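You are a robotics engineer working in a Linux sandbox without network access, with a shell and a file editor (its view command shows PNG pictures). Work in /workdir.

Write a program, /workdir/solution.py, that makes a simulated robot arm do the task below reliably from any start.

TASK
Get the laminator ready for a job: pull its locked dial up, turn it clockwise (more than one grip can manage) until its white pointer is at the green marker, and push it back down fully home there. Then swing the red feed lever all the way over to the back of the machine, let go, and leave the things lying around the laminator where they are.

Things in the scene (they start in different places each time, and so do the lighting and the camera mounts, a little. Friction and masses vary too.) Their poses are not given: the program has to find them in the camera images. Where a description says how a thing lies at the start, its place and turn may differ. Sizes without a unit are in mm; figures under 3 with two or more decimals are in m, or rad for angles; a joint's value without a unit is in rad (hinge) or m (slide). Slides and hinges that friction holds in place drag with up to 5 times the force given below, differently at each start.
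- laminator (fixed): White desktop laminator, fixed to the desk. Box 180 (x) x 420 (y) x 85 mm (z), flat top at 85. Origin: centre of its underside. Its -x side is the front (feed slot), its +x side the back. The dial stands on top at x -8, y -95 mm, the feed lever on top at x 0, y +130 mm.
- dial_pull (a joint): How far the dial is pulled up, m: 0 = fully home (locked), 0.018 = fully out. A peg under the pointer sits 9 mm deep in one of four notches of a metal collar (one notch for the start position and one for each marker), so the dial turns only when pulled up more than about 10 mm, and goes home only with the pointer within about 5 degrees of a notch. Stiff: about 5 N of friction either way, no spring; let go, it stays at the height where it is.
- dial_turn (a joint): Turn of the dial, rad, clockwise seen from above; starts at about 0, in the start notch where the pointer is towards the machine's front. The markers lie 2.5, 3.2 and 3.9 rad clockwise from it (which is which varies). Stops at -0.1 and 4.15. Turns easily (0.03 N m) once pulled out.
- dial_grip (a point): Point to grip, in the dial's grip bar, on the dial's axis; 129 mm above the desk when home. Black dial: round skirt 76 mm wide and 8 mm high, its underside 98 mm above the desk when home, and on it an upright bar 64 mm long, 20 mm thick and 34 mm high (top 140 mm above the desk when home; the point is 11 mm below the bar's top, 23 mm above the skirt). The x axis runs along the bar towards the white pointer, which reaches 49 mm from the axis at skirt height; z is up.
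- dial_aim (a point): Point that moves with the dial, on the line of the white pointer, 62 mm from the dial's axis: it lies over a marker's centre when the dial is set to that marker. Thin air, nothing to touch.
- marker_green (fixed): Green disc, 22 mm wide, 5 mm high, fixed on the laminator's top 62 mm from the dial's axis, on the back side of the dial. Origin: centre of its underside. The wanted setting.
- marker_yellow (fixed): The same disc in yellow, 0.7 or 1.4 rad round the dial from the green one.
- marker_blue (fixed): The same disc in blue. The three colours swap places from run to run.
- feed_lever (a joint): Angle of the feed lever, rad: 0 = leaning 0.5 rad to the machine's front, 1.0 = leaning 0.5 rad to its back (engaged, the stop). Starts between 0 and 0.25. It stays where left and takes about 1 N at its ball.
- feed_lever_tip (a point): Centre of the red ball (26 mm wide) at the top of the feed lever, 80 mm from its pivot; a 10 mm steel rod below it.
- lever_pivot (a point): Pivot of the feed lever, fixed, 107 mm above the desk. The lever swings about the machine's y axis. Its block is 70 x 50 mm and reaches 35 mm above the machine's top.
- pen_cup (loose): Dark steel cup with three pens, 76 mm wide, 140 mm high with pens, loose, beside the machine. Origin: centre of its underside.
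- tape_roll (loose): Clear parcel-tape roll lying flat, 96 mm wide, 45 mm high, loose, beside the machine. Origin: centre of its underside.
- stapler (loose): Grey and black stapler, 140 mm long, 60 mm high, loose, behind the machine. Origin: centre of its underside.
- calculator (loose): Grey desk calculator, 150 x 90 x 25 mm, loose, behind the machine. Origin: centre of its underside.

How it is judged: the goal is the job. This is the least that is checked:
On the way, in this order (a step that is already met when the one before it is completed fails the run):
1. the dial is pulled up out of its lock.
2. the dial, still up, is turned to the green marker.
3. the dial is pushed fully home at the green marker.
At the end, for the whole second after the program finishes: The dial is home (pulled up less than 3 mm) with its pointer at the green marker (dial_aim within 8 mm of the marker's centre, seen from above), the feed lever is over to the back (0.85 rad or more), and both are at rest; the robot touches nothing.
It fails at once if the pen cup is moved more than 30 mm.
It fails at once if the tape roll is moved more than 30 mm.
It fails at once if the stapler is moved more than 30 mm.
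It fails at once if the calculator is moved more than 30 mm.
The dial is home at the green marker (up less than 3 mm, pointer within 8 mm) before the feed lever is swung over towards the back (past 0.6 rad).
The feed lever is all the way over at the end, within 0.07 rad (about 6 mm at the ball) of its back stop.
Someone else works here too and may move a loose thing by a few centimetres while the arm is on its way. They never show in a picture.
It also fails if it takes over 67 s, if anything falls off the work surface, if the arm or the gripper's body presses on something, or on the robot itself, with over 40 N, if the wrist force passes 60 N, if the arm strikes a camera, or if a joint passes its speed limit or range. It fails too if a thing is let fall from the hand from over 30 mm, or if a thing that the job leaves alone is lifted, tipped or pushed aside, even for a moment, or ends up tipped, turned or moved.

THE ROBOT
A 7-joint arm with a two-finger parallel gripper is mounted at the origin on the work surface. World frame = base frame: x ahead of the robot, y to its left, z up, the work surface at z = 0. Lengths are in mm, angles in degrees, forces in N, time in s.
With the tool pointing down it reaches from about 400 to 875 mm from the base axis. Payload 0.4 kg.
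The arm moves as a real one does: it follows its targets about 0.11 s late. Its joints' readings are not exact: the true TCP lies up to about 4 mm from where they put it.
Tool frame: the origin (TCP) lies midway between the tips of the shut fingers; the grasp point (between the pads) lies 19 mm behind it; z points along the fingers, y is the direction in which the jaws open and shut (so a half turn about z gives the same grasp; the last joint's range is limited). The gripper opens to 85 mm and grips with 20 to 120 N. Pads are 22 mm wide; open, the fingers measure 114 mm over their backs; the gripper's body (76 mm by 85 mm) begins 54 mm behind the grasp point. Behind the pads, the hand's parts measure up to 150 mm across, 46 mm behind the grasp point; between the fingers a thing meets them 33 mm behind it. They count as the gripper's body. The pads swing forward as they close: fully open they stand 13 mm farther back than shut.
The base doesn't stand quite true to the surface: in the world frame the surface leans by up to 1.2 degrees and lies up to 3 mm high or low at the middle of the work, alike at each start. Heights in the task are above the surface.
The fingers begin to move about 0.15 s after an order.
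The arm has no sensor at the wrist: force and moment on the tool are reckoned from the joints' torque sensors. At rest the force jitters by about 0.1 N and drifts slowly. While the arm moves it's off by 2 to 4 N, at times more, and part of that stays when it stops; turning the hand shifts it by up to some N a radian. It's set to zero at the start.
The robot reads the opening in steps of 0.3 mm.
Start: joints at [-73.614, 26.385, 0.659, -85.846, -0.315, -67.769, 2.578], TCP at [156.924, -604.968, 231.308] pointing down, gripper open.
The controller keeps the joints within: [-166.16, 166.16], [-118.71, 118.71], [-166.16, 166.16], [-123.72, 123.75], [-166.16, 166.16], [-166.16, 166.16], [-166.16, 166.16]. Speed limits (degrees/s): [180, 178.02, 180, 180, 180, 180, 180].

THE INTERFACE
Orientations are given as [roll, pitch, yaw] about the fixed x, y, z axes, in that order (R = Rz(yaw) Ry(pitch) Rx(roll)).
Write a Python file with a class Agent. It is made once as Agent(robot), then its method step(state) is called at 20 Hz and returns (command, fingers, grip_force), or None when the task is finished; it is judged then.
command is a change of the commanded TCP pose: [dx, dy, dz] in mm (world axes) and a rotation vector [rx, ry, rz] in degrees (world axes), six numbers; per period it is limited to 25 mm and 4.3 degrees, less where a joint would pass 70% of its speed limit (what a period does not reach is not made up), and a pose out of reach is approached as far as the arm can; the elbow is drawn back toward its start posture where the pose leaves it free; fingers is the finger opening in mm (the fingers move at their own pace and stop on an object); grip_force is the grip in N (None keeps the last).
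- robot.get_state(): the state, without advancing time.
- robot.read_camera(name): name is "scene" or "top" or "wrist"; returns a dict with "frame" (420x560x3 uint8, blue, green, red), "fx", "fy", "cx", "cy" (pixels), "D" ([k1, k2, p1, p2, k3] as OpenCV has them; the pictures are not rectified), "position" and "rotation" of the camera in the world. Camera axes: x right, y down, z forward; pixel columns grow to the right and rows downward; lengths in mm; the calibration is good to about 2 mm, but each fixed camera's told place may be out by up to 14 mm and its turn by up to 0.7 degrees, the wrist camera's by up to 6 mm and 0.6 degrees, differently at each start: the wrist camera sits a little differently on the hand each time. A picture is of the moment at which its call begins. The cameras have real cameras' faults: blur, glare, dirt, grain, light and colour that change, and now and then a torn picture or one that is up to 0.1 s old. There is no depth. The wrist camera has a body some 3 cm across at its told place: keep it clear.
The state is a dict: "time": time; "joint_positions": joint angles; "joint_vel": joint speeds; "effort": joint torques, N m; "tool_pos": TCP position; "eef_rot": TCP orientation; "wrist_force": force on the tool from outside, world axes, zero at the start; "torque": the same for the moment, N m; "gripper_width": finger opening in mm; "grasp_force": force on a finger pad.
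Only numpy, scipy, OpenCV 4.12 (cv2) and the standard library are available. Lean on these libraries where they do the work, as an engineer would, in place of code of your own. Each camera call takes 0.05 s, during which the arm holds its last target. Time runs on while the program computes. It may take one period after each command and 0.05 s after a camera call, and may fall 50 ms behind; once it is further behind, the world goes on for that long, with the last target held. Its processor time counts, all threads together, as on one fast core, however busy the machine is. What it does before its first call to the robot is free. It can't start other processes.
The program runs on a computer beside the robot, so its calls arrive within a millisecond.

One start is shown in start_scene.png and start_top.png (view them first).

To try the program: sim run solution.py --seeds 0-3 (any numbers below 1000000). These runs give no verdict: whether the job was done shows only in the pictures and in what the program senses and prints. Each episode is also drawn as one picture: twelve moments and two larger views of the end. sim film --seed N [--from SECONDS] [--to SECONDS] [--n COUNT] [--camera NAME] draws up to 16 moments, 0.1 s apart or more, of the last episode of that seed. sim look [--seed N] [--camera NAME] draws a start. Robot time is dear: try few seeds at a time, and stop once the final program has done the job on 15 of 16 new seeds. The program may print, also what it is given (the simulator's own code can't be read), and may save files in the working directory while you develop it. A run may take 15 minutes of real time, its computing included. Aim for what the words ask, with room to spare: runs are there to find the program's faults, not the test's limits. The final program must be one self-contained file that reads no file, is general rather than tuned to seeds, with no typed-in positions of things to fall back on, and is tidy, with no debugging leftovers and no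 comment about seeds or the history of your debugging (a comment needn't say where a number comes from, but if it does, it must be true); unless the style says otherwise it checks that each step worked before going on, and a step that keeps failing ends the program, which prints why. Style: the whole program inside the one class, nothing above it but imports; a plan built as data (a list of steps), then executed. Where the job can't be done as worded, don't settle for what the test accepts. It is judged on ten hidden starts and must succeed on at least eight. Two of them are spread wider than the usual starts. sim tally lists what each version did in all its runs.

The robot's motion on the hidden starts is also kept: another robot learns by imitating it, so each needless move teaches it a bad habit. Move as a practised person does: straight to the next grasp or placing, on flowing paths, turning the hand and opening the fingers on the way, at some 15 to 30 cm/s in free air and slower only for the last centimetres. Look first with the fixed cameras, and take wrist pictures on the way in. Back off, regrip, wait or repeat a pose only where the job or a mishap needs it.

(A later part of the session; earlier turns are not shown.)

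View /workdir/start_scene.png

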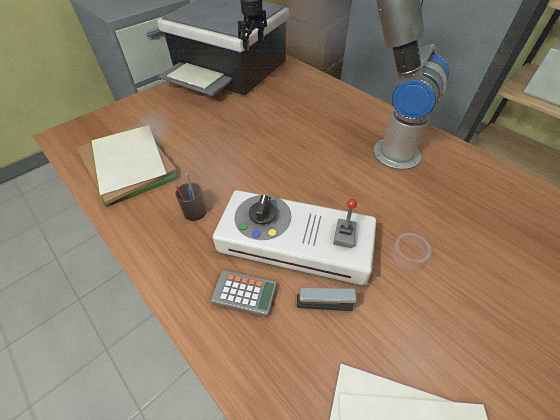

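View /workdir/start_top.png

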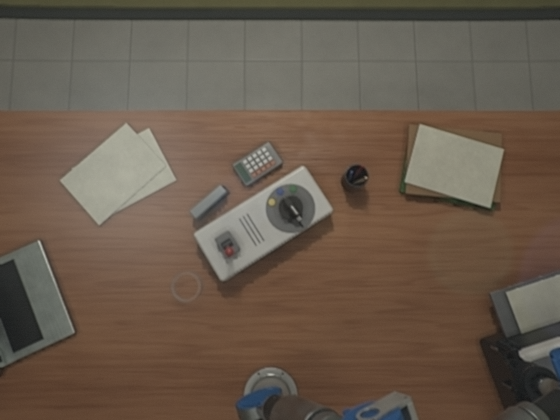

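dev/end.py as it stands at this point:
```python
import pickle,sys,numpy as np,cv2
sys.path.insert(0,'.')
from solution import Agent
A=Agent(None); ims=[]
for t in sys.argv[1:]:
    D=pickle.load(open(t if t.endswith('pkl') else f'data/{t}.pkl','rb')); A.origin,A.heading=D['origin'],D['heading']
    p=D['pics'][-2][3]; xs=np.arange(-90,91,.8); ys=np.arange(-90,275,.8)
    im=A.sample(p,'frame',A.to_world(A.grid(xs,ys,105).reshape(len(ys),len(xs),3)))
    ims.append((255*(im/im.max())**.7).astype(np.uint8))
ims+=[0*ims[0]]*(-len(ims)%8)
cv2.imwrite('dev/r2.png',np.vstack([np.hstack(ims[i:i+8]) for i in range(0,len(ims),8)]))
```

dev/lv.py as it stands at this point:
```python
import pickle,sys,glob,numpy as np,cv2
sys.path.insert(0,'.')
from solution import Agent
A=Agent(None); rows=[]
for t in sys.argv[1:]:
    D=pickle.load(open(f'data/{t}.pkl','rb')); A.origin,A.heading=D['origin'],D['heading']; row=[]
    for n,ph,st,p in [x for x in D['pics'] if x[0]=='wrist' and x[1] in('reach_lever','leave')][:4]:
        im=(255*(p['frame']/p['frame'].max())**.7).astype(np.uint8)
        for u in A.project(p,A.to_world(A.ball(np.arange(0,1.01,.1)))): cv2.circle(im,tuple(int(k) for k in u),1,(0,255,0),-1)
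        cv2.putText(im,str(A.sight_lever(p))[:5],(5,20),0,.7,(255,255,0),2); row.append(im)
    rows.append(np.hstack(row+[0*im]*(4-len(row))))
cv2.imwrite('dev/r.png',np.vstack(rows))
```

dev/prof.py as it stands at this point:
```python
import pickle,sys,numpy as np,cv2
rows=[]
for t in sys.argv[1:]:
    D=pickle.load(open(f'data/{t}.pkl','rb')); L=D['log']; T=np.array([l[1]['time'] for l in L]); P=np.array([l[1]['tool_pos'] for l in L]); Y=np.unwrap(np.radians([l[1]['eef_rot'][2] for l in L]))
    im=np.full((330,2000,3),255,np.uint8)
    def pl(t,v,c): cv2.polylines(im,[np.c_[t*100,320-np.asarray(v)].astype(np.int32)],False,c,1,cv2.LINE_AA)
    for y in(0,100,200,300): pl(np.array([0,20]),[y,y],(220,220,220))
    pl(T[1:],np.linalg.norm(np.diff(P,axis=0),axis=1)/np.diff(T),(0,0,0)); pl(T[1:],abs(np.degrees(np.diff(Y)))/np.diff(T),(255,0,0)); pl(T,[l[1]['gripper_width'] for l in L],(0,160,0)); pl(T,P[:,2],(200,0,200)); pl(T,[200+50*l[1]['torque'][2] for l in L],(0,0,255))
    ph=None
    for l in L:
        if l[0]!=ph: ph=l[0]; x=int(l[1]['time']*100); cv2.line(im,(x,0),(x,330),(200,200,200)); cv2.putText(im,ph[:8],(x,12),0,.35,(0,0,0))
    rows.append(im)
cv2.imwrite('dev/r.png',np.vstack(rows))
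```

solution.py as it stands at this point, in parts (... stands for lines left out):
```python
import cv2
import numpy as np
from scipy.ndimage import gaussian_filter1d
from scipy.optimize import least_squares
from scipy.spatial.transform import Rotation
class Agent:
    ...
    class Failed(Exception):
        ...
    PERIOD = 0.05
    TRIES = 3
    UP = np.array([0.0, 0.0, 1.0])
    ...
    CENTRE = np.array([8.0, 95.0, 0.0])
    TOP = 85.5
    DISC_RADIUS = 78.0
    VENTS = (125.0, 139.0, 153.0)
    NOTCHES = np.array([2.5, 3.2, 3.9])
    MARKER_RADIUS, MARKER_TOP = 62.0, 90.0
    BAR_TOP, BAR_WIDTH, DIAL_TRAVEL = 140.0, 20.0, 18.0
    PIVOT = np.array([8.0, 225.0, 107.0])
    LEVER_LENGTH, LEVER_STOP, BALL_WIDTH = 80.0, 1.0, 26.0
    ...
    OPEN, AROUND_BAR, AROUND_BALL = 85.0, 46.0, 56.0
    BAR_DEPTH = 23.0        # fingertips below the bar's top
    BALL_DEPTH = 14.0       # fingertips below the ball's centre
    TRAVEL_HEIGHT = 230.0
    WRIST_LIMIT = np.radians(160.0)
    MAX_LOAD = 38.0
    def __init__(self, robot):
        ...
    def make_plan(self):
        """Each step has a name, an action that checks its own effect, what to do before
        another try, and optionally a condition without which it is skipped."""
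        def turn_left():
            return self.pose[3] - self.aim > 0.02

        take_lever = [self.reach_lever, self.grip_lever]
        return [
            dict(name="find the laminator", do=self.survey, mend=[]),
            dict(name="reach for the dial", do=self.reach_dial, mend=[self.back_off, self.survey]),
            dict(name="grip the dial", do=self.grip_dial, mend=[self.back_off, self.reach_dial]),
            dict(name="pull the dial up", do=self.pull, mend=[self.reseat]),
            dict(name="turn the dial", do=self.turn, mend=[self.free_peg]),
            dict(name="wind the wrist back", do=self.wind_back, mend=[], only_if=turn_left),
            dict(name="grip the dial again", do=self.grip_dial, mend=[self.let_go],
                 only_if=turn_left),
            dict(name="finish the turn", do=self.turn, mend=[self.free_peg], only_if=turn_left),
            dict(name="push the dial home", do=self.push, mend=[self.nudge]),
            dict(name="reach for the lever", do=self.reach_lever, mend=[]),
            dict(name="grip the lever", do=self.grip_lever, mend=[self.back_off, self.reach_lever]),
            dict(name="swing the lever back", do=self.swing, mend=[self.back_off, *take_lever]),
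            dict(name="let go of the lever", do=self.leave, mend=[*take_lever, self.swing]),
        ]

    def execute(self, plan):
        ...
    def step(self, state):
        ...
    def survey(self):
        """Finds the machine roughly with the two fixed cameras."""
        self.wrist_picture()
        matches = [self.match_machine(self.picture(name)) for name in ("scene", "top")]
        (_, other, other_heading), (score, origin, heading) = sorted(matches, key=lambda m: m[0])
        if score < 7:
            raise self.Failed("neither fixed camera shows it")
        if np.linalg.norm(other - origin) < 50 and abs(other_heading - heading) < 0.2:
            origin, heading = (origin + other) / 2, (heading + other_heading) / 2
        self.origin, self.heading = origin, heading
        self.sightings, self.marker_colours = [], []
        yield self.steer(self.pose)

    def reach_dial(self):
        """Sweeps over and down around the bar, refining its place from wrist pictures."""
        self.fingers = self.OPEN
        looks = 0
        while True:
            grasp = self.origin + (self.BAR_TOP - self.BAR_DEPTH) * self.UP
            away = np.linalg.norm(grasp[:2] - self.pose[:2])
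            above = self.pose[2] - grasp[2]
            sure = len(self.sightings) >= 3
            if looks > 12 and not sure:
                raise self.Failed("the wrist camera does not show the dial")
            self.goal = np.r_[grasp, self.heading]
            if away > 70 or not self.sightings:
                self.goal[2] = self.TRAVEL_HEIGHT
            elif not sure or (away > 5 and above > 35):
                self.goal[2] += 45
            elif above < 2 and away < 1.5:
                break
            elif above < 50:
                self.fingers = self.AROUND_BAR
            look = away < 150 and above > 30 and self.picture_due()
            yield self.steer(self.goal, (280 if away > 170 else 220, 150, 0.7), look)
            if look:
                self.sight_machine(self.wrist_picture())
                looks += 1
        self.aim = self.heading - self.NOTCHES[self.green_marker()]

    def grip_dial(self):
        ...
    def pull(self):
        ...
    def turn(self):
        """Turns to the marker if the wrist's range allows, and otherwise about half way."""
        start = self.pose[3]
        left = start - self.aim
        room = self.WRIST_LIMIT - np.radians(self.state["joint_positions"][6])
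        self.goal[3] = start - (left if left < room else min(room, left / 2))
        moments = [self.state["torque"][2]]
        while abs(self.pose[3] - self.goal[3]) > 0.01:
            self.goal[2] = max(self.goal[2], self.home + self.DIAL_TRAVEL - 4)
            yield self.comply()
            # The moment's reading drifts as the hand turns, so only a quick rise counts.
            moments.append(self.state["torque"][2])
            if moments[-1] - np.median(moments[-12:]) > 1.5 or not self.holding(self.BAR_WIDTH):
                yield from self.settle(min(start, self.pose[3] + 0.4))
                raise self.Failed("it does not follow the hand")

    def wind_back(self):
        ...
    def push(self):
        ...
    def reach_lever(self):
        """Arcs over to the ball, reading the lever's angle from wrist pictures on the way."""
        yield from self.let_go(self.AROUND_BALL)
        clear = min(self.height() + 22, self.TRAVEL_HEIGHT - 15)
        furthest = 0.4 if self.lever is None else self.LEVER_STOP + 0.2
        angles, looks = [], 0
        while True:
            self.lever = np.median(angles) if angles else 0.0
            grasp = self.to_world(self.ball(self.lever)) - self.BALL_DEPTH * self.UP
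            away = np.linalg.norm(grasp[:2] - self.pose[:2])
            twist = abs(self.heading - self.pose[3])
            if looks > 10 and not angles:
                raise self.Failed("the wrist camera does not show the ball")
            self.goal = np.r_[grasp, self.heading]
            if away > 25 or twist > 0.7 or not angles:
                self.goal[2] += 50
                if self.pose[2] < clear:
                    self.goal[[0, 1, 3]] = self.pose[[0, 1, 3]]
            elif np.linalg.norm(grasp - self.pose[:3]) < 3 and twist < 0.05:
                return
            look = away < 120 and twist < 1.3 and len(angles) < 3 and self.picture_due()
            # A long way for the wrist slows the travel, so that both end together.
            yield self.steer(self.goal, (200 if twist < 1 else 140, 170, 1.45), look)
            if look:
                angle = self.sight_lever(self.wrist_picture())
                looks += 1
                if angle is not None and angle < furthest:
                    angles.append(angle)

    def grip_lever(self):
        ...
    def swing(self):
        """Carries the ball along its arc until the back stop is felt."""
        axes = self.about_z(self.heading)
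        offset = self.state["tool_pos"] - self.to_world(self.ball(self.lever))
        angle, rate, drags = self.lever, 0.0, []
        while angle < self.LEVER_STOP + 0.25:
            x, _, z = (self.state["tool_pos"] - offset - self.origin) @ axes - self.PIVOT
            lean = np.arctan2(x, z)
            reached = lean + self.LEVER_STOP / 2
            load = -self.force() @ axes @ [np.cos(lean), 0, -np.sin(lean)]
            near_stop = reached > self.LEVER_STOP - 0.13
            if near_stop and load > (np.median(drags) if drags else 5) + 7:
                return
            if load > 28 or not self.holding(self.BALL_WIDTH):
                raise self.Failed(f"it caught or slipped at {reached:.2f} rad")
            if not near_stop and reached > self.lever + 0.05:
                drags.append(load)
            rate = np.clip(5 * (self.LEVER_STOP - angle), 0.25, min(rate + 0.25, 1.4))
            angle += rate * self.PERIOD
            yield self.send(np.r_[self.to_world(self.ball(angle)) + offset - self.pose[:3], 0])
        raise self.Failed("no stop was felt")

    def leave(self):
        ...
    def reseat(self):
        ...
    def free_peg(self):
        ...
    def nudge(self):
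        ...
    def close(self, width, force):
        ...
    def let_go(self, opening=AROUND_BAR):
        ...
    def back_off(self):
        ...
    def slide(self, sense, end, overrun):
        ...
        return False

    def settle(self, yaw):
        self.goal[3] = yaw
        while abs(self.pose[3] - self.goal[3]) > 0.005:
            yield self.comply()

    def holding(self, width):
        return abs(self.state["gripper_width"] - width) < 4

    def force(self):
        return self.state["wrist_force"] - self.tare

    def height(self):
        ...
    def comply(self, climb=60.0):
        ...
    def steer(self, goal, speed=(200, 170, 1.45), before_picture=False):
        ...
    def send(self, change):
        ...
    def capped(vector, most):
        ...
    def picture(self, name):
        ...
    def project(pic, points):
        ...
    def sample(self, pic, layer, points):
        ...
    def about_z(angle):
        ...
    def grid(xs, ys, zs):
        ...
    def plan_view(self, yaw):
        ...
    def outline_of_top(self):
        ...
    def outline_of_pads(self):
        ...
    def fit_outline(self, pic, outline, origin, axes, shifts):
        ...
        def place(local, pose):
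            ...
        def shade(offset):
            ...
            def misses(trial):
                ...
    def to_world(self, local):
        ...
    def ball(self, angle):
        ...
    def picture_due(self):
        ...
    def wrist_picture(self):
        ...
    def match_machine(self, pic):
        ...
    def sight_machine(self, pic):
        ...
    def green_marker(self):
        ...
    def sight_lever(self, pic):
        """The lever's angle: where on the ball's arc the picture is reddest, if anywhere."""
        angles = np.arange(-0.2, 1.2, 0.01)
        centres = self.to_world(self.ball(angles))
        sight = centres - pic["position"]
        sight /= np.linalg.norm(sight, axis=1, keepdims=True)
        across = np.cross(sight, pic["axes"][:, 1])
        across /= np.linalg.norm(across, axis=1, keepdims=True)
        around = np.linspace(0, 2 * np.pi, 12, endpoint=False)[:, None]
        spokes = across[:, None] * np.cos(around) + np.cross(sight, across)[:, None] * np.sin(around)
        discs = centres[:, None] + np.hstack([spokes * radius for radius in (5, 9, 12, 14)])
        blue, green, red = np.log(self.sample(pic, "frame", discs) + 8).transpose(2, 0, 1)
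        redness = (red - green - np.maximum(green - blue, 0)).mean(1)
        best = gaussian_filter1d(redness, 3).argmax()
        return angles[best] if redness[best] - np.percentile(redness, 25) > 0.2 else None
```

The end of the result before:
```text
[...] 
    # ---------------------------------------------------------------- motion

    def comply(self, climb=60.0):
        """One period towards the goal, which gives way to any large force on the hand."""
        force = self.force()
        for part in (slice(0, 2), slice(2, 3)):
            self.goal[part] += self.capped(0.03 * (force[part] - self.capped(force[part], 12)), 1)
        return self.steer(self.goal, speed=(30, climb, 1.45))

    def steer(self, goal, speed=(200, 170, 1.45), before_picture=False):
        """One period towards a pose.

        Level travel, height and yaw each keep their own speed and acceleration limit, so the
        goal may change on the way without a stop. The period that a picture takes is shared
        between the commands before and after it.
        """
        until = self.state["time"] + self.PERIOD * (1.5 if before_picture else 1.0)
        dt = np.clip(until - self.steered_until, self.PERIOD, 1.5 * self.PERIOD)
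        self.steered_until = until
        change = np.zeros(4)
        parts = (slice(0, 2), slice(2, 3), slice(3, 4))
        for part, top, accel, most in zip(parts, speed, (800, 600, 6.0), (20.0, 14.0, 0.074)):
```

```bash
cd /workdir; python3 - <<'E'
import pickle,glob,numpy as np
for f in glob.glob('data/r*.pkl'):
    D=pickle.load(open(f,'rb')); L=[l for l in D['log'] if l[0]=='reach_dial' and l[1]['tool_pos'][2]>220]
    q=np.array([l[1]['joint_positions'] for l in D['log']])
    print(f,'min r %.0f q4 %.0f'%(min(np.hypot(*l[1]['tool_pos'][:2]) for l in L),min(l[1]['joint_positions'][3] for l in L)),'dial r %.0f q4 %.0f'%(np.hypot(*D['origin'][:2]),q[:,3].min()), 'free F %.1f'%max(np.linalg.norm(l[1]['wrist_force']) for l in D['log'] if l[0].startswith('reach') and l[1]['grasp_force']<1))
s=open('solution.py').read()
def rep(a,b):
    global s
    assert s.count(a)==1,(s.count(a),a)
    s=s.replace(a,b)
rep('''            self.goal = np.r_[grasp, self.heading]
            if away > 70 or''','''            self.check_clear()
            self.goal = np.r_[grasp, self.heading]
            # Bow outwards a little: a straight line may pass nearer the base than the arm folds.
            self.goal[:2] *= 1 + max(away - 170, 0) / 2500
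            if away > 70 or''')
rep('''            self.goal = np.r_[grasp, self.heading]
            if away > 25''','''            self.check_clear()
            self.goal = np.r_[grasp, self.heading]
            if away > 25''')
rep("do=self.reach_lever, mend=[])","do=self.reach_lever, mend=[self.back_off])")
rep('''    def holding(self, width):''','''    def check_clear(self):
        if np.linalg.norm(self.state["wrist_force"]) > 25:
            raise self.Failed("the hand met something on the way")

    def holding(self, width):''')
rep('''            self.goal[2] = max(self.goal[2], self.home + self.DIAL_TRAVEL - 4)
''','''            sunk = lowest - self.height()
            self.goal[2] = max(self.goal[2] + np.clip(0.3 * sunk, 0, 0.5), lowest)
''')
rep('''        moments = [self.state["torque"][2]]
''','''        lowest = self.home + self.DIAL_TRAVEL - 4       # keeps the peg well above the collar
        moments = [self.state["torque"][2]]
''')
rep("turn_left():","short_of_green():"); s=s.replace("only_if=turn_left","only_if=short_of_green")
rep('''do=self.wind_back, mend=[], only_if=short_of_green),''','''do=self.wind_back, mend=[], only_if=short_of_green),''')
rep('''mend=[self.free_peg], only_if=short_of_green),''','''mend=[self.free_peg],
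                 only_if=short_of_green),''')
rep('''        spokes = across[:, None] * np.cos(around) + np.cross(sight, across)[:, None] * np.sin(around)
''','''        upward = np.cross(sight, across)
        spokes = across[:, None] * np.cos(around) + upward[:, None] * np.sin(around)
''')
rep('''        self.wrist_picture()
        matches''','''        self.wrist_picture()        # the pads' first sighting, while the hand is still
        matches''')
open('solution.py','w').write(s)
E
awk 'length>100{print FILENAME": "FNR}' solution.py
mkdir -p old; mv data/r* old/; cat solution.py dev/tail.py > dev/run.py; sim run dev/run.py --seeds 100-107 | grep -v drawn
```

```text
data/r9141_3475.pkl min r 517 q4 -105 dial r 620 q4 -105 free F 5.9
data/r9203_3509.pkl min r 473 q4 -111 dial r 544 q4 -111 free F 3.4
data/r9100_3357.pkl min r 506 q4 -106 dial r 570 q4 -115 free F 9.9
data/r9225_3536.pkl min r 495 q4 -108 dial r 558 q4 -111 free F 5.0
data/r9090_3670.pkl min r 523 q4 -104 dial r 587 q4 -104 free F 4.3
data/r9192_3763.pkl min r 478 q4 -110 dial r 549 q4 -110 free F 8.4
data/r9243_3619.pkl min r 488 q4 -109 dial r 602 q4 -109 free F 6.5
data/r9040_3546.pkl min r 485 q4 -109 dial r 564 q4 -109 free F 11.8
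data/r9031_3314.pkl min r 408 q4 -119 dial r 484 q4 -119 free F 5.9
data/r9206_3673.pkl min r 465 q4 -112 dial r 486 q4 -115 free F 3.7
seed 100: ran (19.15 s)
  peaks (forces smoothed over 0.04 s; joint_speed as a share of its limit): {'wrist_N': 30.74, 'joint_speed': 0.44}
  printed:
    The dial is home at the green marker and the lever is at its back stop.
    r9390_3608 org [602.0, -172.0, -0.0] hd -28.4 green 1 lever [0.07, 0.01, -0.03, 1.02] p0.73 p0.64 t1.00 p0.68 t1.00 t1.00 t1.00 t1.00 t0.97
      up 16.4..19.0 end -0.1 rel -0.2 pullF -24 pushF 10/25 Mz 0.22 q7 -65..101 swingF 19
seed 101: ran (16.4 s)
  peaks (forces smoothed over 0.04 s; joint_speed as a share of its limit): {'wrist_N': 22.24, 'joint_speed': 0.44}
  printed:
    The dial is home at the green marker and the lever is at its back stop.
    r9397_3858 org [608.0, -139.0, 1.0] hd 23.2 green 1 lever [0.14, 0.13, 0.15, 1.01] p0.77 p0.61 t0.99 p0.61 t1.00 t1.00 t1.00 t0.98
      up 16.5..16.6 end -0.2 rel -0.1 pullF -14 pushF 10/18 Mz 1.97 q7 -30..144 swingF 22
seed 102: ran (18.4 s)
  peaks (forces smoothed over 0.04 s; joint_speed as a share of its limit): {'wrist_N': 29.85, 'joint_speed': 0.44}
  printed:
    The dial is home at the green marker and the lever is at its back stop.
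    r9316_3386 org [594.0, -127.0, 1.0] hd -6.3 green 1 lever [0.25, 0.24, 0.26, 1.03] p0.93 p0.98 t1.00 p0.91 t1.00 t1.00 t1.00 t1.00
      up 18.2..18.8 end 0.4 rel 0.3 pullF -30 pushF 8/19 Mz 0.14 q7 -83..83 swingF 23
seed 103: ran (18.7 s)
  peaks (forces smoothed over 0.04 s; joint_speed as a share of its limit): {'wrist_N': 27.61, 'joint_speed': 0.44}
  printed:
    The dial is home at the green marker and the lever is at its back stop.
    r9003_3574 org [542.0, -170.0, 1.0] hd -2.8 green 1 lever [0.07, 0.06, 0.02, 1.02] p0.73 p0.82 t1.00 p0.80 t1.00 t1.00 t1.00 t1.00
      up 16.5..18.5 end -0.1 rel -0.2 pullF -25 pushF 11/23 Mz 1.21 q7 -93..74 swingF 21
seed 104: ran (14.75 s)
  peaks (forces smoothed over 0.04 s; joint_speed as a share of its limit): {'wrist_N': 35.43, 'joint_speed': 0.42}
  printed:
    The dial is home at the green marker and the lever is at its back stop.
    r9320_3803 org [558.0, -74.0, 1.0] hd 0.1 green 0 lever [0.17, 0.17, 0.16, 1.0] p0.86 p0.82 t1.00 p0.89 t1.00 t1.00 t1.00 t1.00 t0.99
      up 18.3..18.4 end -0.1 rel -0.2 pullF -29 pushF 12/33 Mz 0.46 q7 -18..133 swingF 24
seed 105: ran (18.45 s)
  peaks (forces smoothed over 0.04 s; joint_speed as a share of its limit): {'wrist_N': 24.26, 'joint_speed': 0.45}
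  printed:
    The dial is home at the green marker and the lever is at its back stop.
    r9062_3534 org [494.0, 24.0, 1.0] hd -8.5 green 1 lever [0.15, 0.14, 0.14, 1.01] p0.73 p0.82 t1.00 p0.93 t1.00 t1.00 t1.00 t1.00
      up 17.1..19.1 end 0.8 rel 0.7 pullF -24 pushF 7/15 Mz 1.66 q7 -70..101 swingF 20
seed 106: ran (15.25 s)
  peaks (forces smoothed over 0.04 s; joint_speed as a share of its limit): {'wrist_N': 20.58, 'joint_speed': 0.42}
  printed:
    The dial is home at the green marker and the lever is at its back stop.
    r8976_3409 org [605.0, -98.0, 0.0] hd -12.0 green 0 lever [None, 0.29, 0.25, 0.23, 1.0] p0.66 p0.70 t1.00 p0.73 t1.00 t1.00 t1.00 t1.00 t1.00
      up 16.3..16.5 end -0.1 rel -0.0 pullF -13 pushF 10/18 Mz 0.86 q7 -16..143 swingF 24
seed 107: ran (14.95 s)
  peaks (forces smoothed over 0.04 s; joint_speed as a share of its limit): {'wrist_N': 31.69, 'joint_speed': 0.42}
  printed:
    The dial is home at the green marker and the lever is at its back stop.
    r9311_3670 org [510.0, -112.0, 2.0] hd 6.9 green 0 lever [0.93, 0.02, 0.0, -0.01, 1.01] p0.73 p0.77 t1.00 p0.73 t1.00 t1.00 t1.00 t0.98 t0.94
      up 16.2..16.3 end -0.1 rel -0.3 pullF -16 pushF 11/34 Mz 1.26 q7 -21..121 swingF 22
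8 run
```

```bash
cd /workdir; python3 dev/end.py data/r*.pkl; python3 dev/lv.py r9311_3670 r8976_3409 r9390_3608; cp dev/r.png dev/r3.png; python3 dev/prof.py r9390_3608 r9397_3858 r9311_3670; python3 - <<'E'
import pickle,glob,numpy as np
np.set_printoptions(precision=2,suppress=True,linewidth=200)
for f in sorted(glob.glob('data/r*.pkl')):
    D=pickle.load(open(f,'rb')); b,g,r=np.log(np.median(D['colours'],0)+5).T
    m=[l[1]['torque'][2] for l in D['log'] if l[0]=='turn']; t=[l[1]['time'] for l in D['log'] if l[0]=='turn']
    rise=max(m[i]-np.median([m[j] for j in range(max(0,i-11),i+1) if t[i]-t[j]<.7]) for i in range(len(m)))
    print(f,'g-r',g-r,'blue',2*b-g-r,'Mrise %.2f'%rise,'hd spread %.2f'%np.degrees(np.ptp(np.array(D['sight'])[-3:,3])),'pads',np.ptp(D['pads'],axis=0))
E
```

View /workdir/dev/r2.png

View /workdir/dev/r3.png

View /workdir/dev/r.png

```text
data/r8976_3409.pkl g-r [ 0.18 -0.33 -0.02] blue [-0.79 -1.79  0.76] Mrise 0.17 hd spread 0.58 pads [0.5  0.19 0.2  0.  ]
data/r9003_3574.pkl g-r [-0.    0.39 -0.24] blue [ 0.92 -0.6  -1.66] Mrise 0.18 hd spread 0.55 pads [0.11 0.4  0.51 0.  ]
data/r9062_3534.pkl g-r [-0.14  0.41  0.1 ] blue [-1.57 -0.6   0.99] Mrise 0.66 hd spread 0.51 pads [0.17 0.12 0.19 0.  ]
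data/r9311_3670.pkl g-r [ 0.62  0.32 -0.12] blue [-0.35  1.65 -1.52] Mrise 0.87 hd spread 0.49 pads [0.45 0.23 0.75 0.  ]
data/r9316_3386.pkl g-r [-0.24  0.29  0.03] blue [-1.83 -0.68  0.9 ] Mrise 0.05 hd spread 0.64 pads [0.24 0.28 0.78 0.01]
data/r9320_3803.pkl g-r [ 0.52  0.13 -0.23] blue [-0.84  1.17 -1.64] Mrise 0.16 hd spread 0.57 pads [0.44 0.12 0.56 0.  ]
data/r9390_3608.pkl g-r [ 0.2   0.46 -0.16] blue [ 1.26 -0.51 -1.63] Mrise 0.11 hd spread 0.58 pads [0.25 0.42 0.2  0.  ]
data/r9397_3858.pkl g-r [ 0.18  0.45 -0.25] blue [ 1.22 -0.98 -2.05] Mrise 0.81 hd spread 0.70 pads [1.   0.03 0.67 0.01]
```

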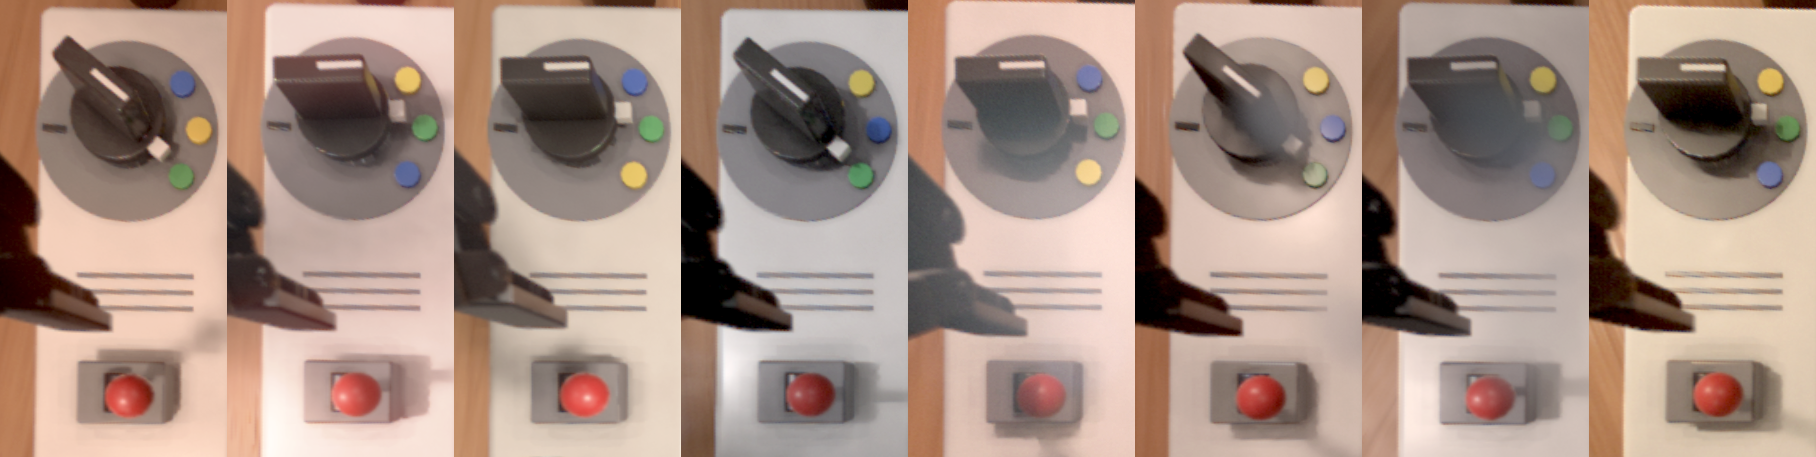

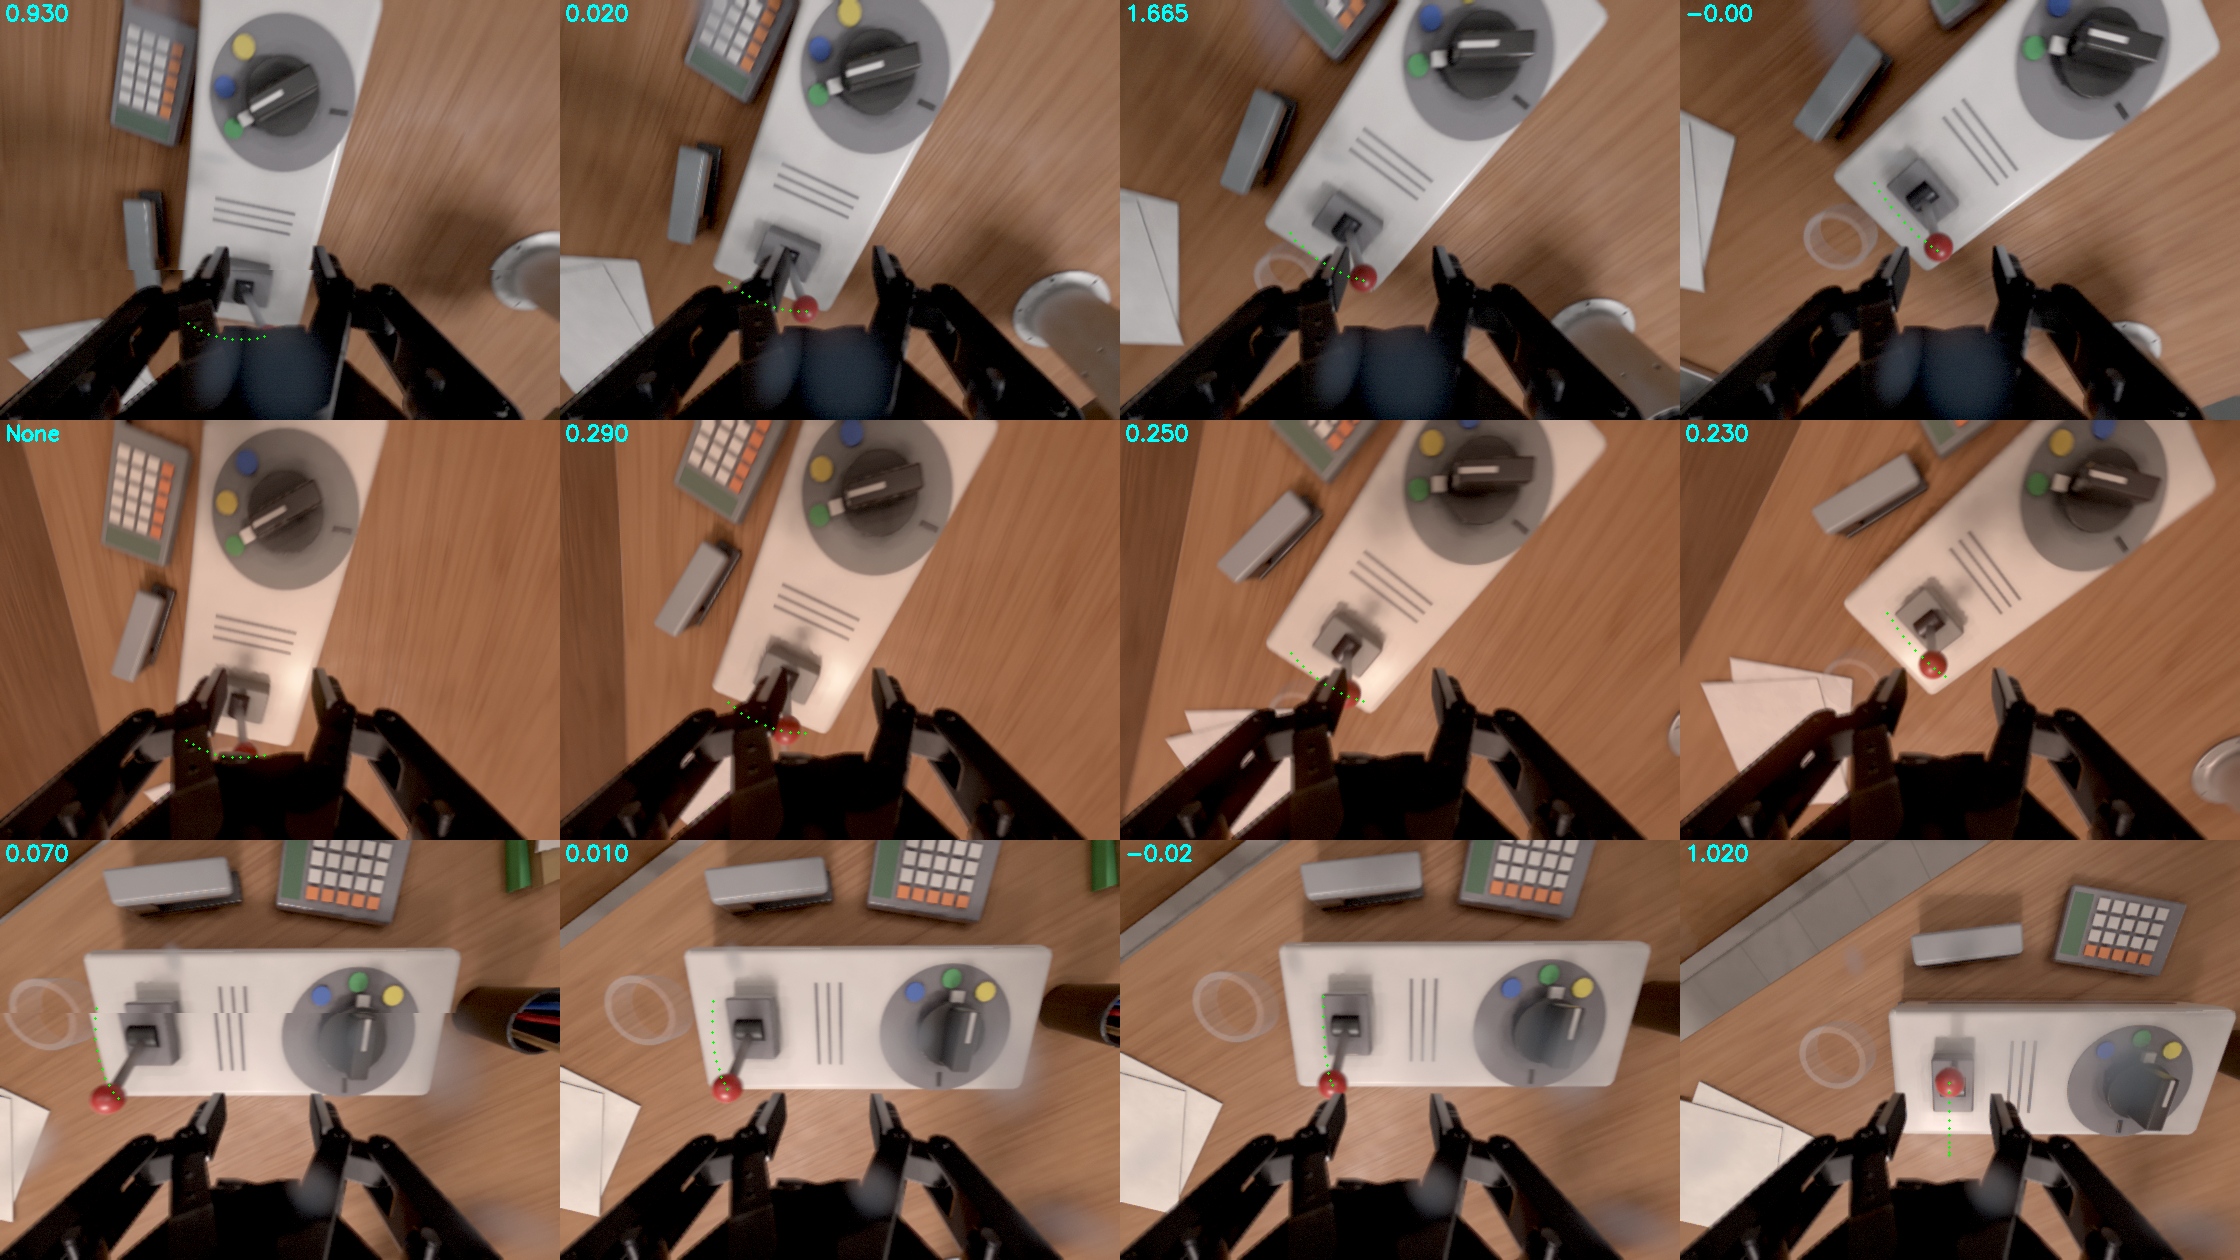

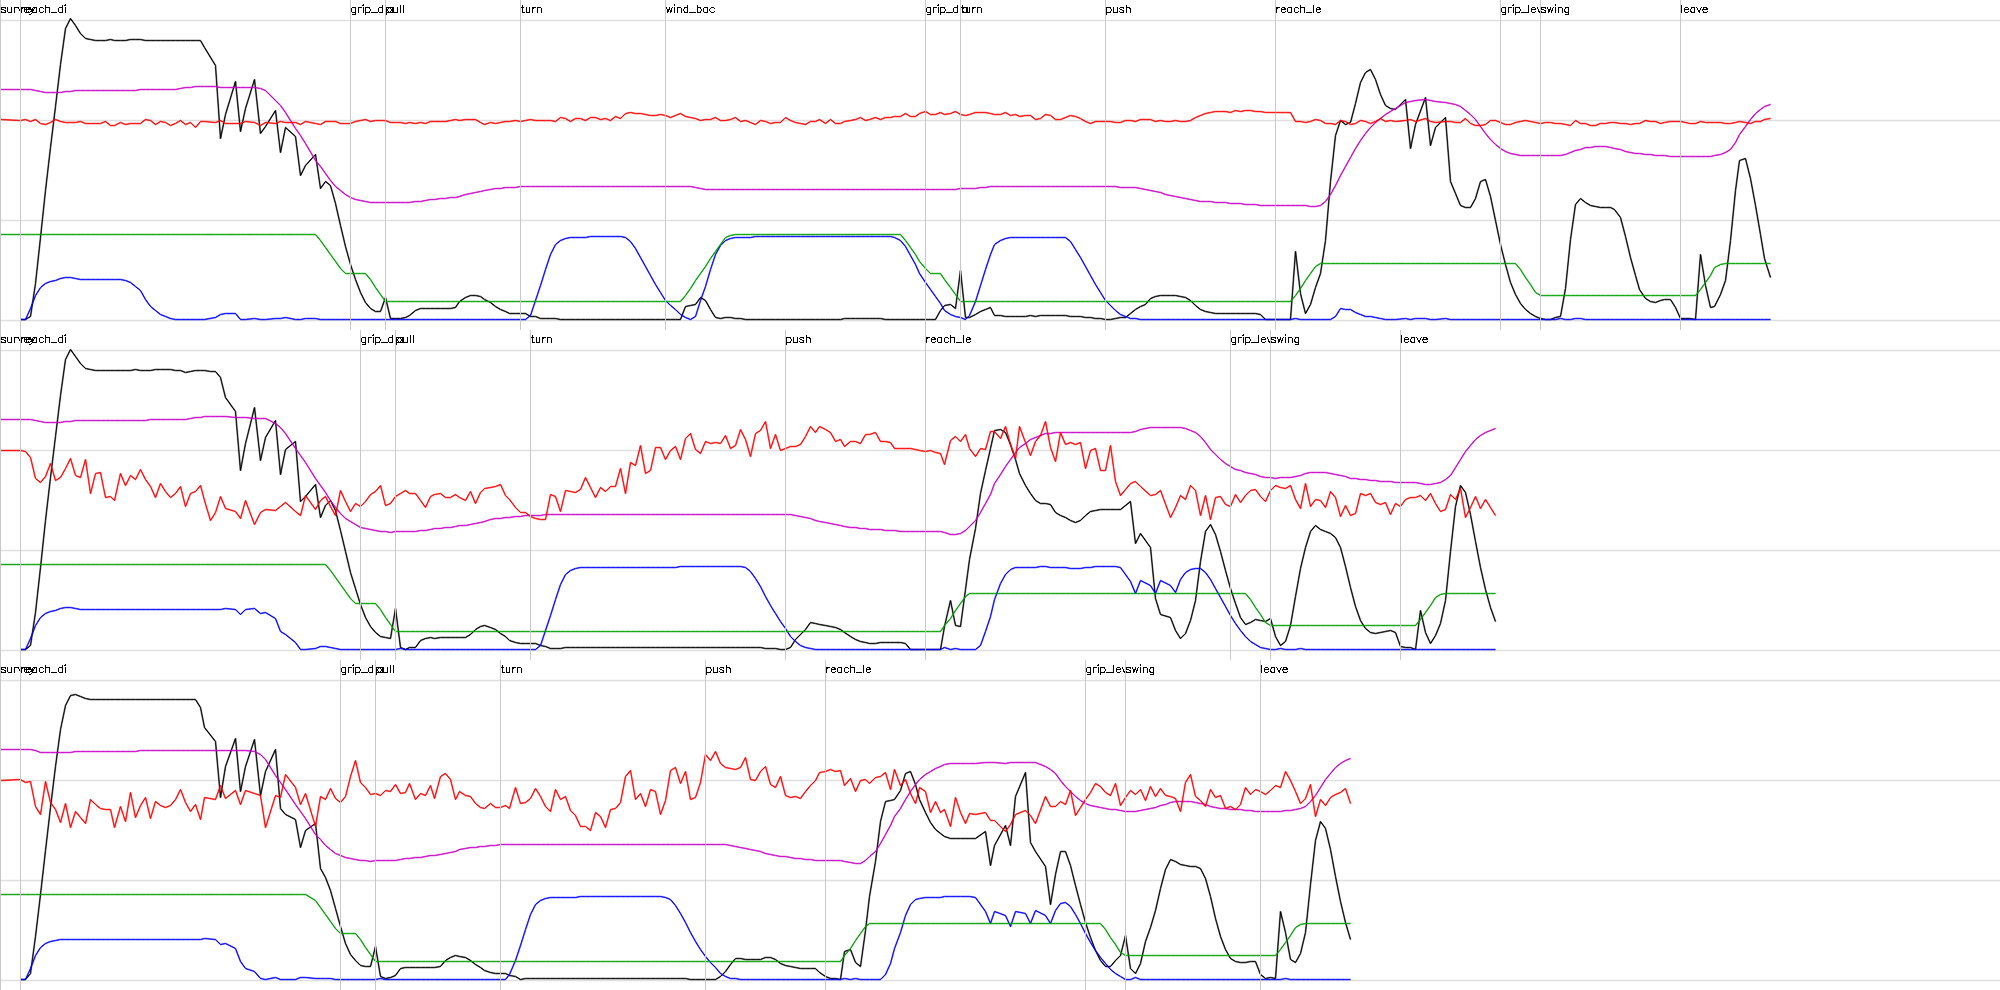

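```bash
cd /workdir; python3 - <<'E'
s=open('solution.py').read()
def rep(a,b):
    global s
    assert s.count(a)==1,(s.count(a),a)
    s=s.replace(a,b)
rep("np.median(moments[-12:]) > 1.5","np.median(moments[-12:]) > 2.0")
rep("twist < 1.3 and","twist < 1.15 and")
rep('''        angle, rate, drags = self.lever, 0.0, []
''','''        angle = reached = self.lever
        rate, drags = 0.0, []
''')
rep('''            reached = lean + self.LEVER_STOP / 2
''','''            last, reached = reached, lean + self.LEVER_STOP / 2
''')
rep('''            if near_stop and load > (np.median(drags) if drags else 5) + 7:
''','''            stalled = reached - last < 0.005
            if near_stop and stalled and load > (np.median(drags) if drags else 5) + 7:
''')
open('solution.py','w').write(s)
E
sim run solution.py --seeds 2000-2007
```

```text
seed 2000: ran (18.2 s)
  peaks (forces smoothed over 0.04 s; joint_speed as a share of its limit): {'wrist_N': 24.73, 'joint_speed': 0.45}
  printed:
    The dial is home at the green marker and the lever is at its back stop.
seed 2001: ran (15.1 s)
  peaks (forces smoothed over 0.04 s; joint_speed as a share of its limit): {'wrist_N': 25.81, 'joint_speed': 0.42}
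  printed:
    The dial is home at the green marker and the lever is at its back stop.
seed 2002: ran (19.35 s)
  peaks (forces smoothed over 0.04 s; joint_speed as a share of its limit): {'wrist_N': 33.35, 'joint_speed': 0.44}
  printed:
    The dial is home at the green marker and the lever is at its back stop.
seed 2003: ran (14.9 s)
  peaks (forces smoothed over 0.04 s; joint_speed as a share of its limit): {'wrist_N': 19.71, 'joint_speed': 0.42}
  printed:
    The dial is home at the green marker and the lever is at its back stop.
seed 2004: ran (15.7 s)
  peaks (forces smoothed over 0.04 s; joint_speed as a share of its limit): {'wrist_N': 21.73, 'joint_speed': 0.44}
  printed:
    The dial is home at the green marker and the lever is at its back stop.
seed 2005: ran (18.35 s)
  peaks (forces smoothed over 0.04 s; joint_speed as a share of its limit): {'wrist_N': 27.72, 'joint_speed': 0.45}
  printed:
    The dial is home at the green marker and the lever is at its back stop.
seed 2006: ran (18.5 s)
  peaks (forces smoothed over 0.04 s; joint_speed as a share of its limit): {'wrist_N': 33.08, 'joint_speed': 0.45}
  printed:
    The dial is home at the green marker and the lever is at its back stop.
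seed 2007: ran (18.7 s)
  peaks (forces smoothed over 0.04 s; joint_speed as a share of its limit): {'wrist_N': 30.14, 'joint_speed': 0.44}
  printed:
    The dial is home at the green marker and the lever is at its back stop.
seed 2000 drawn, picture: /workdir/pics/film_49_2000.png
seed 2001 drawn, picture: /workdir/pics/film_49_2001.png
seed 2002 drawn, picture: /workdir/pics/film_49_2002.png
seed 2003 drawn, picture: /workdir/pics/film_49_2003.png
seed 2004 drawn, picture: /workdir/pics/film_49_2004.png
seed 2005 drawn, picture: /workdir/pics/film_49_2005.png
seed 2006 drawn, picture: /workdir/pics/film_49_2006.png
seed 2007 drawn, picture: /workdir/pics/film_49_2007.png
8 run
```

```bash
cd /workdir; sim run solution.py --seeds 2008-2015 | grep -v drawn; python3 - <<'E'
import glob,cv2,numpy as np
ims=[]
for s in range(2000,2016):
    f=glob.glob(f'pics/film_*_{s}.png')
    im=cv2.imread(f[0])[675:,:600] if f else np.zeros((450,600,3),np.uint8)
    ims.append(cv2.resize(im,(520,390),interpolation=cv2.INTER_AREA))
cv2.imwrite('dev/r.png',np.vstack([np.hstack(ims[i:i+4]) for i in range(0,16,4)]))
E
sim tally | tail -5
```

View /workdir/dev/r.png

```text
seed 2008: ran (18.35 s)
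  peaks (forces smoothed over 0.04 s; joint_speed as a share of its limit): {'wrist_N': 28.12, 'joint_speed': 0.44}
  printed:
    The dial is home at the green marker and the lever is at its back stop.
seed 2009: ran (18.2 s)
  peaks (forces smoothed over 0.04 s; joint_speed as a share of its limit): {'wrist_N': 28.34, 'joint_speed': 0.44}
  printed:
    The dial is home at the green marker and the lever is at its back stop.
seed 2010: ran (15.3 s)
  peaks (forces smoothed over 0.04 s; joint_speed as a share of its limit): {'wrist_N': 33.44, 'joint_speed': 0.42}
  printed:
    The dial is home at the green marker and the lever is at its back stop.
seed 2011: ran (14.1 s)
  peaks (forces smoothed over 0.04 s; joint_speed as a share of its limit): {'wrist_N': 25.94, 'joint_speed': 0.42}
  printed:
    The dial is home at the green marker and the lever is at its back stop.
seed 2012: ran (19.1 s)
  peaks (forces smoothed over 0.04 s; joint_speed as a share of its limit): {'wrist_N': 28.78, 'joint_speed': 0.43}
  printed:
    The dial is home at the green marker and the lever is at its back stop.
seed 2013: ran (14.65 s)
  peaks (forces smoothed over 0.04 s; joint_speed as a share of its limit): {'wrist_N': 35.63, 'joint_speed': 0.42}
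  printed:
    The dial is home at the green marker and the lever is at its back stop.
seed 2014: ran (18.9 s)
  peaks (forces smoothed over 0.04 s; joint_speed as a share of its limit): {'wrist_N': 26.43, 'joint_speed': 0.44}
  printed:
    The dial is home at the green marker and the lever is at its back stop.
seed 2015: ran (15.65 s)
  peaks (forces smoothed over 0.04 s; joint_speed as a share of its limit): {'wrist_N': 20.11, 'joint_speed': 0.44}
  printed:
    The dial is home at the green marker and the lever is at its back stop.
8 run
version 8, dev/f1.py: 1 runs, on seeds 3; peak wrist force 38 N, highest fall 0 mm, largest shift of a thing to be left alone 0 mm
version 9, dev/f1.py: 1 runs, on seeds 3; peak wrist force 43 N, highest fall 0 mm, largest shift of a thing to be left alone 0 mm
version 10, dev/f1.py: 1 runs, on seeds 3; peak wrist force 47 N, highest fall 0 mm, largest shift of a thing to be left alone 0 mm
version 11, dev/run.py: 8 runs, on seeds 100-107; peak wrist force 35 N, highest fall 0 mm, largest shift of a thing to be left alone 0 mm
version 12, solution.py as it stands: 16 runs, on seeds 2000-2015; peak wrist force 36 N, highest fall 0 mm, largest shift of a thing to be left alone 0 mm
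```

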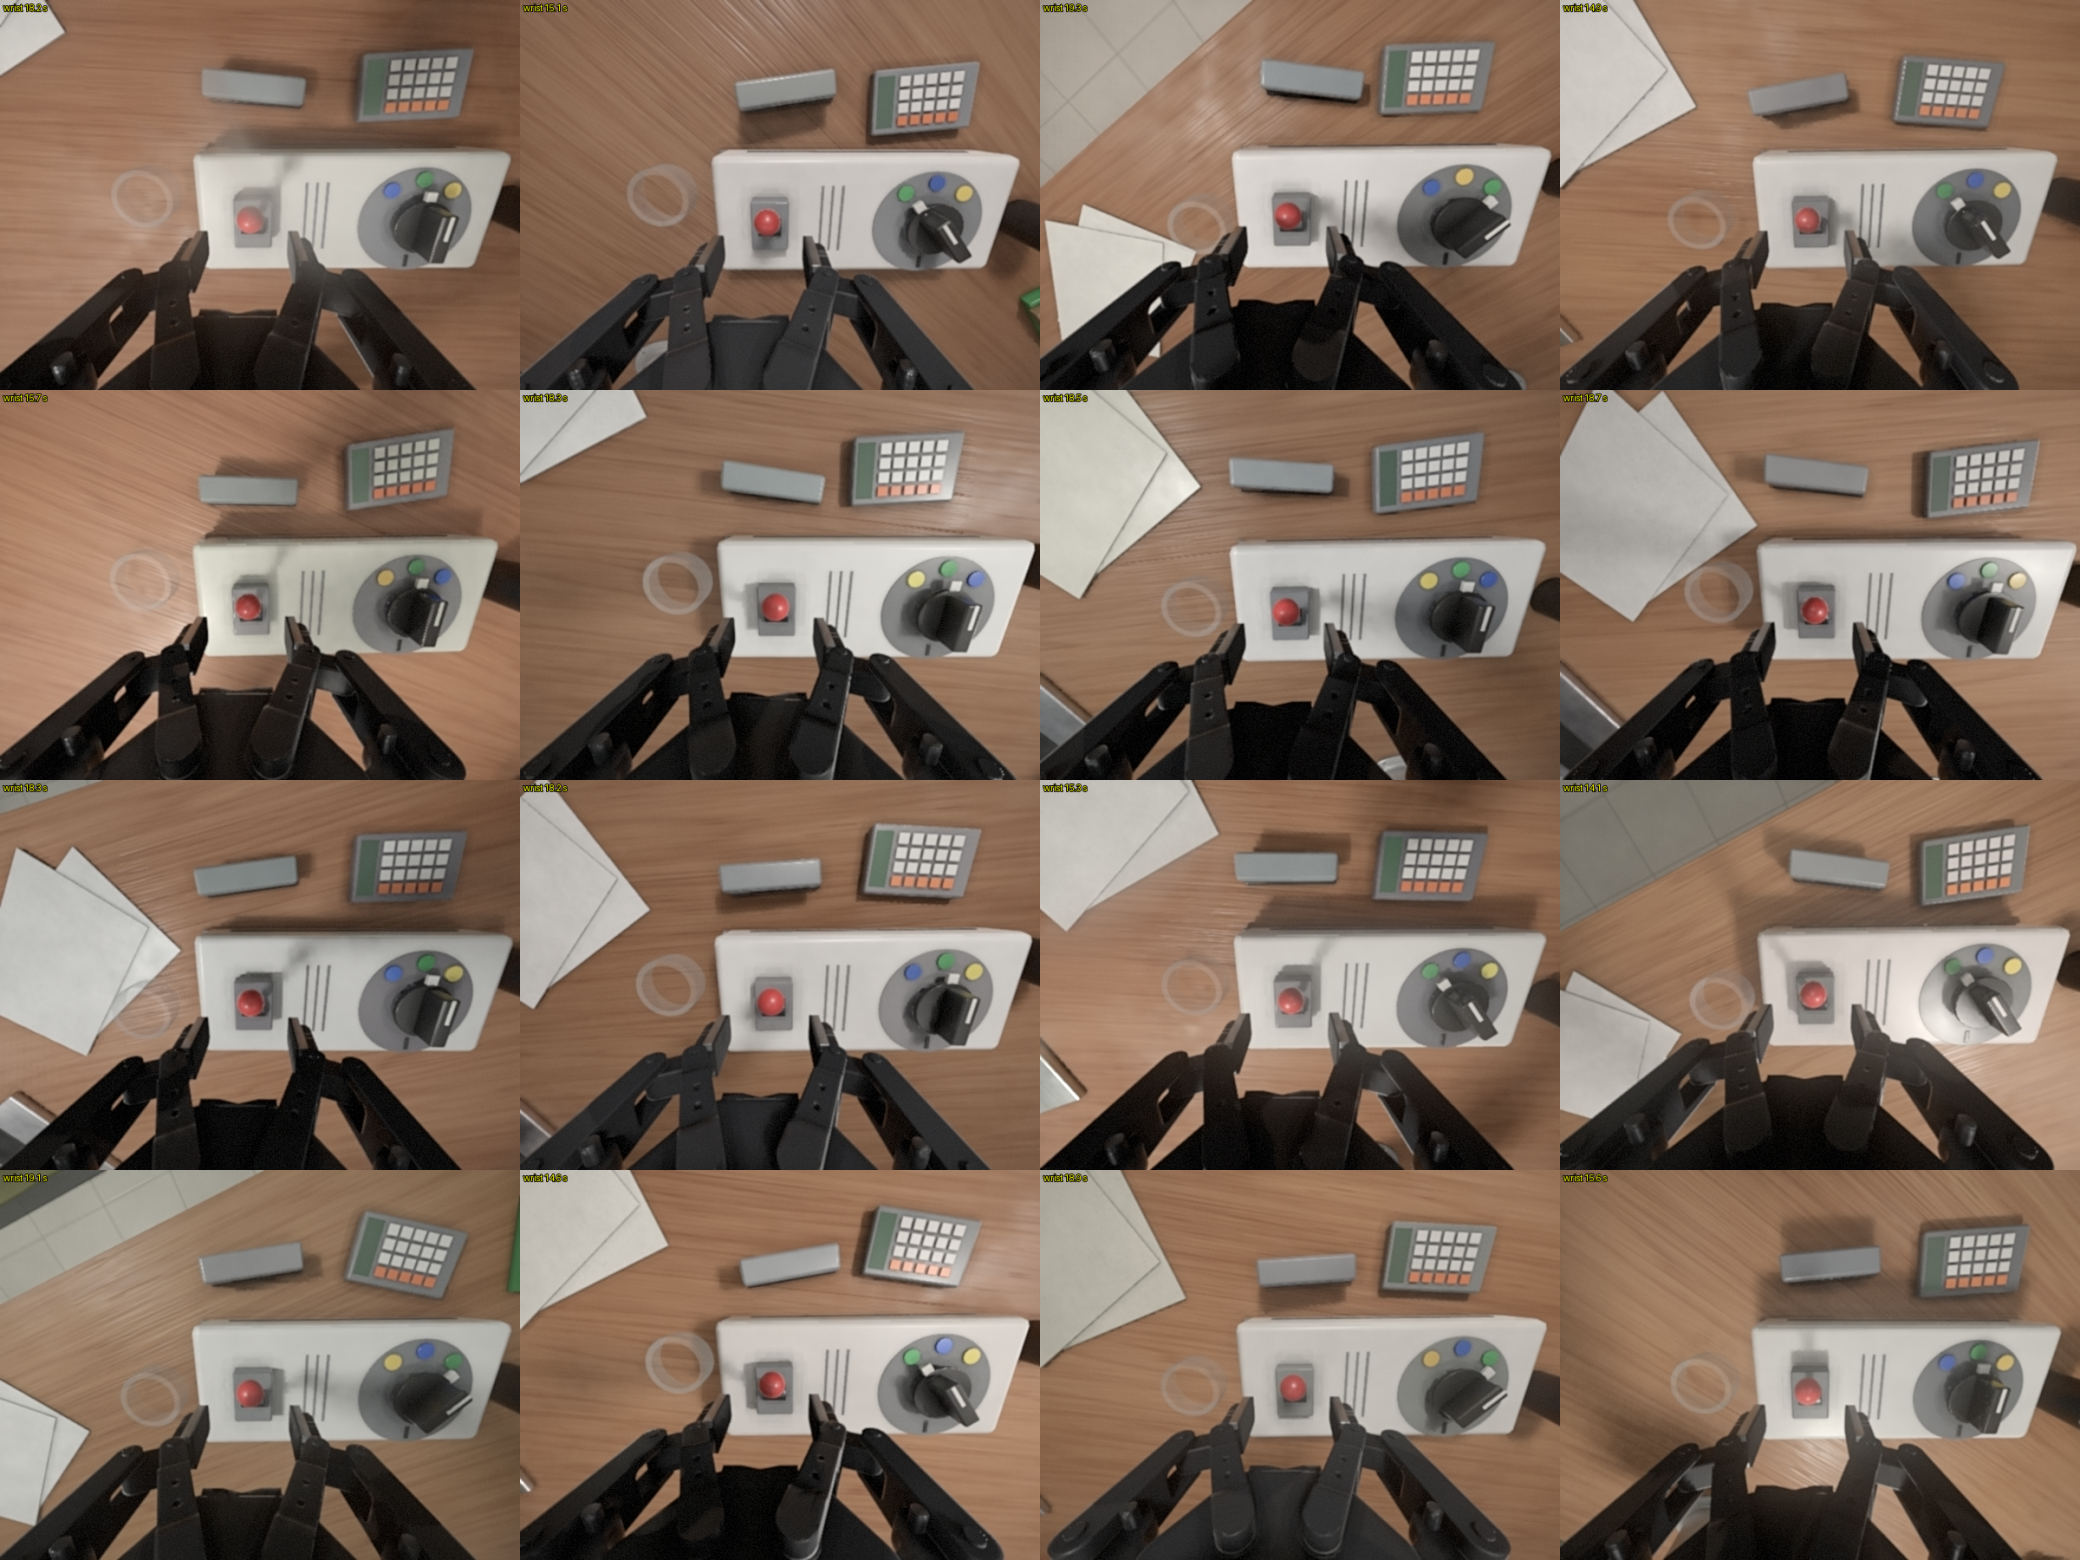

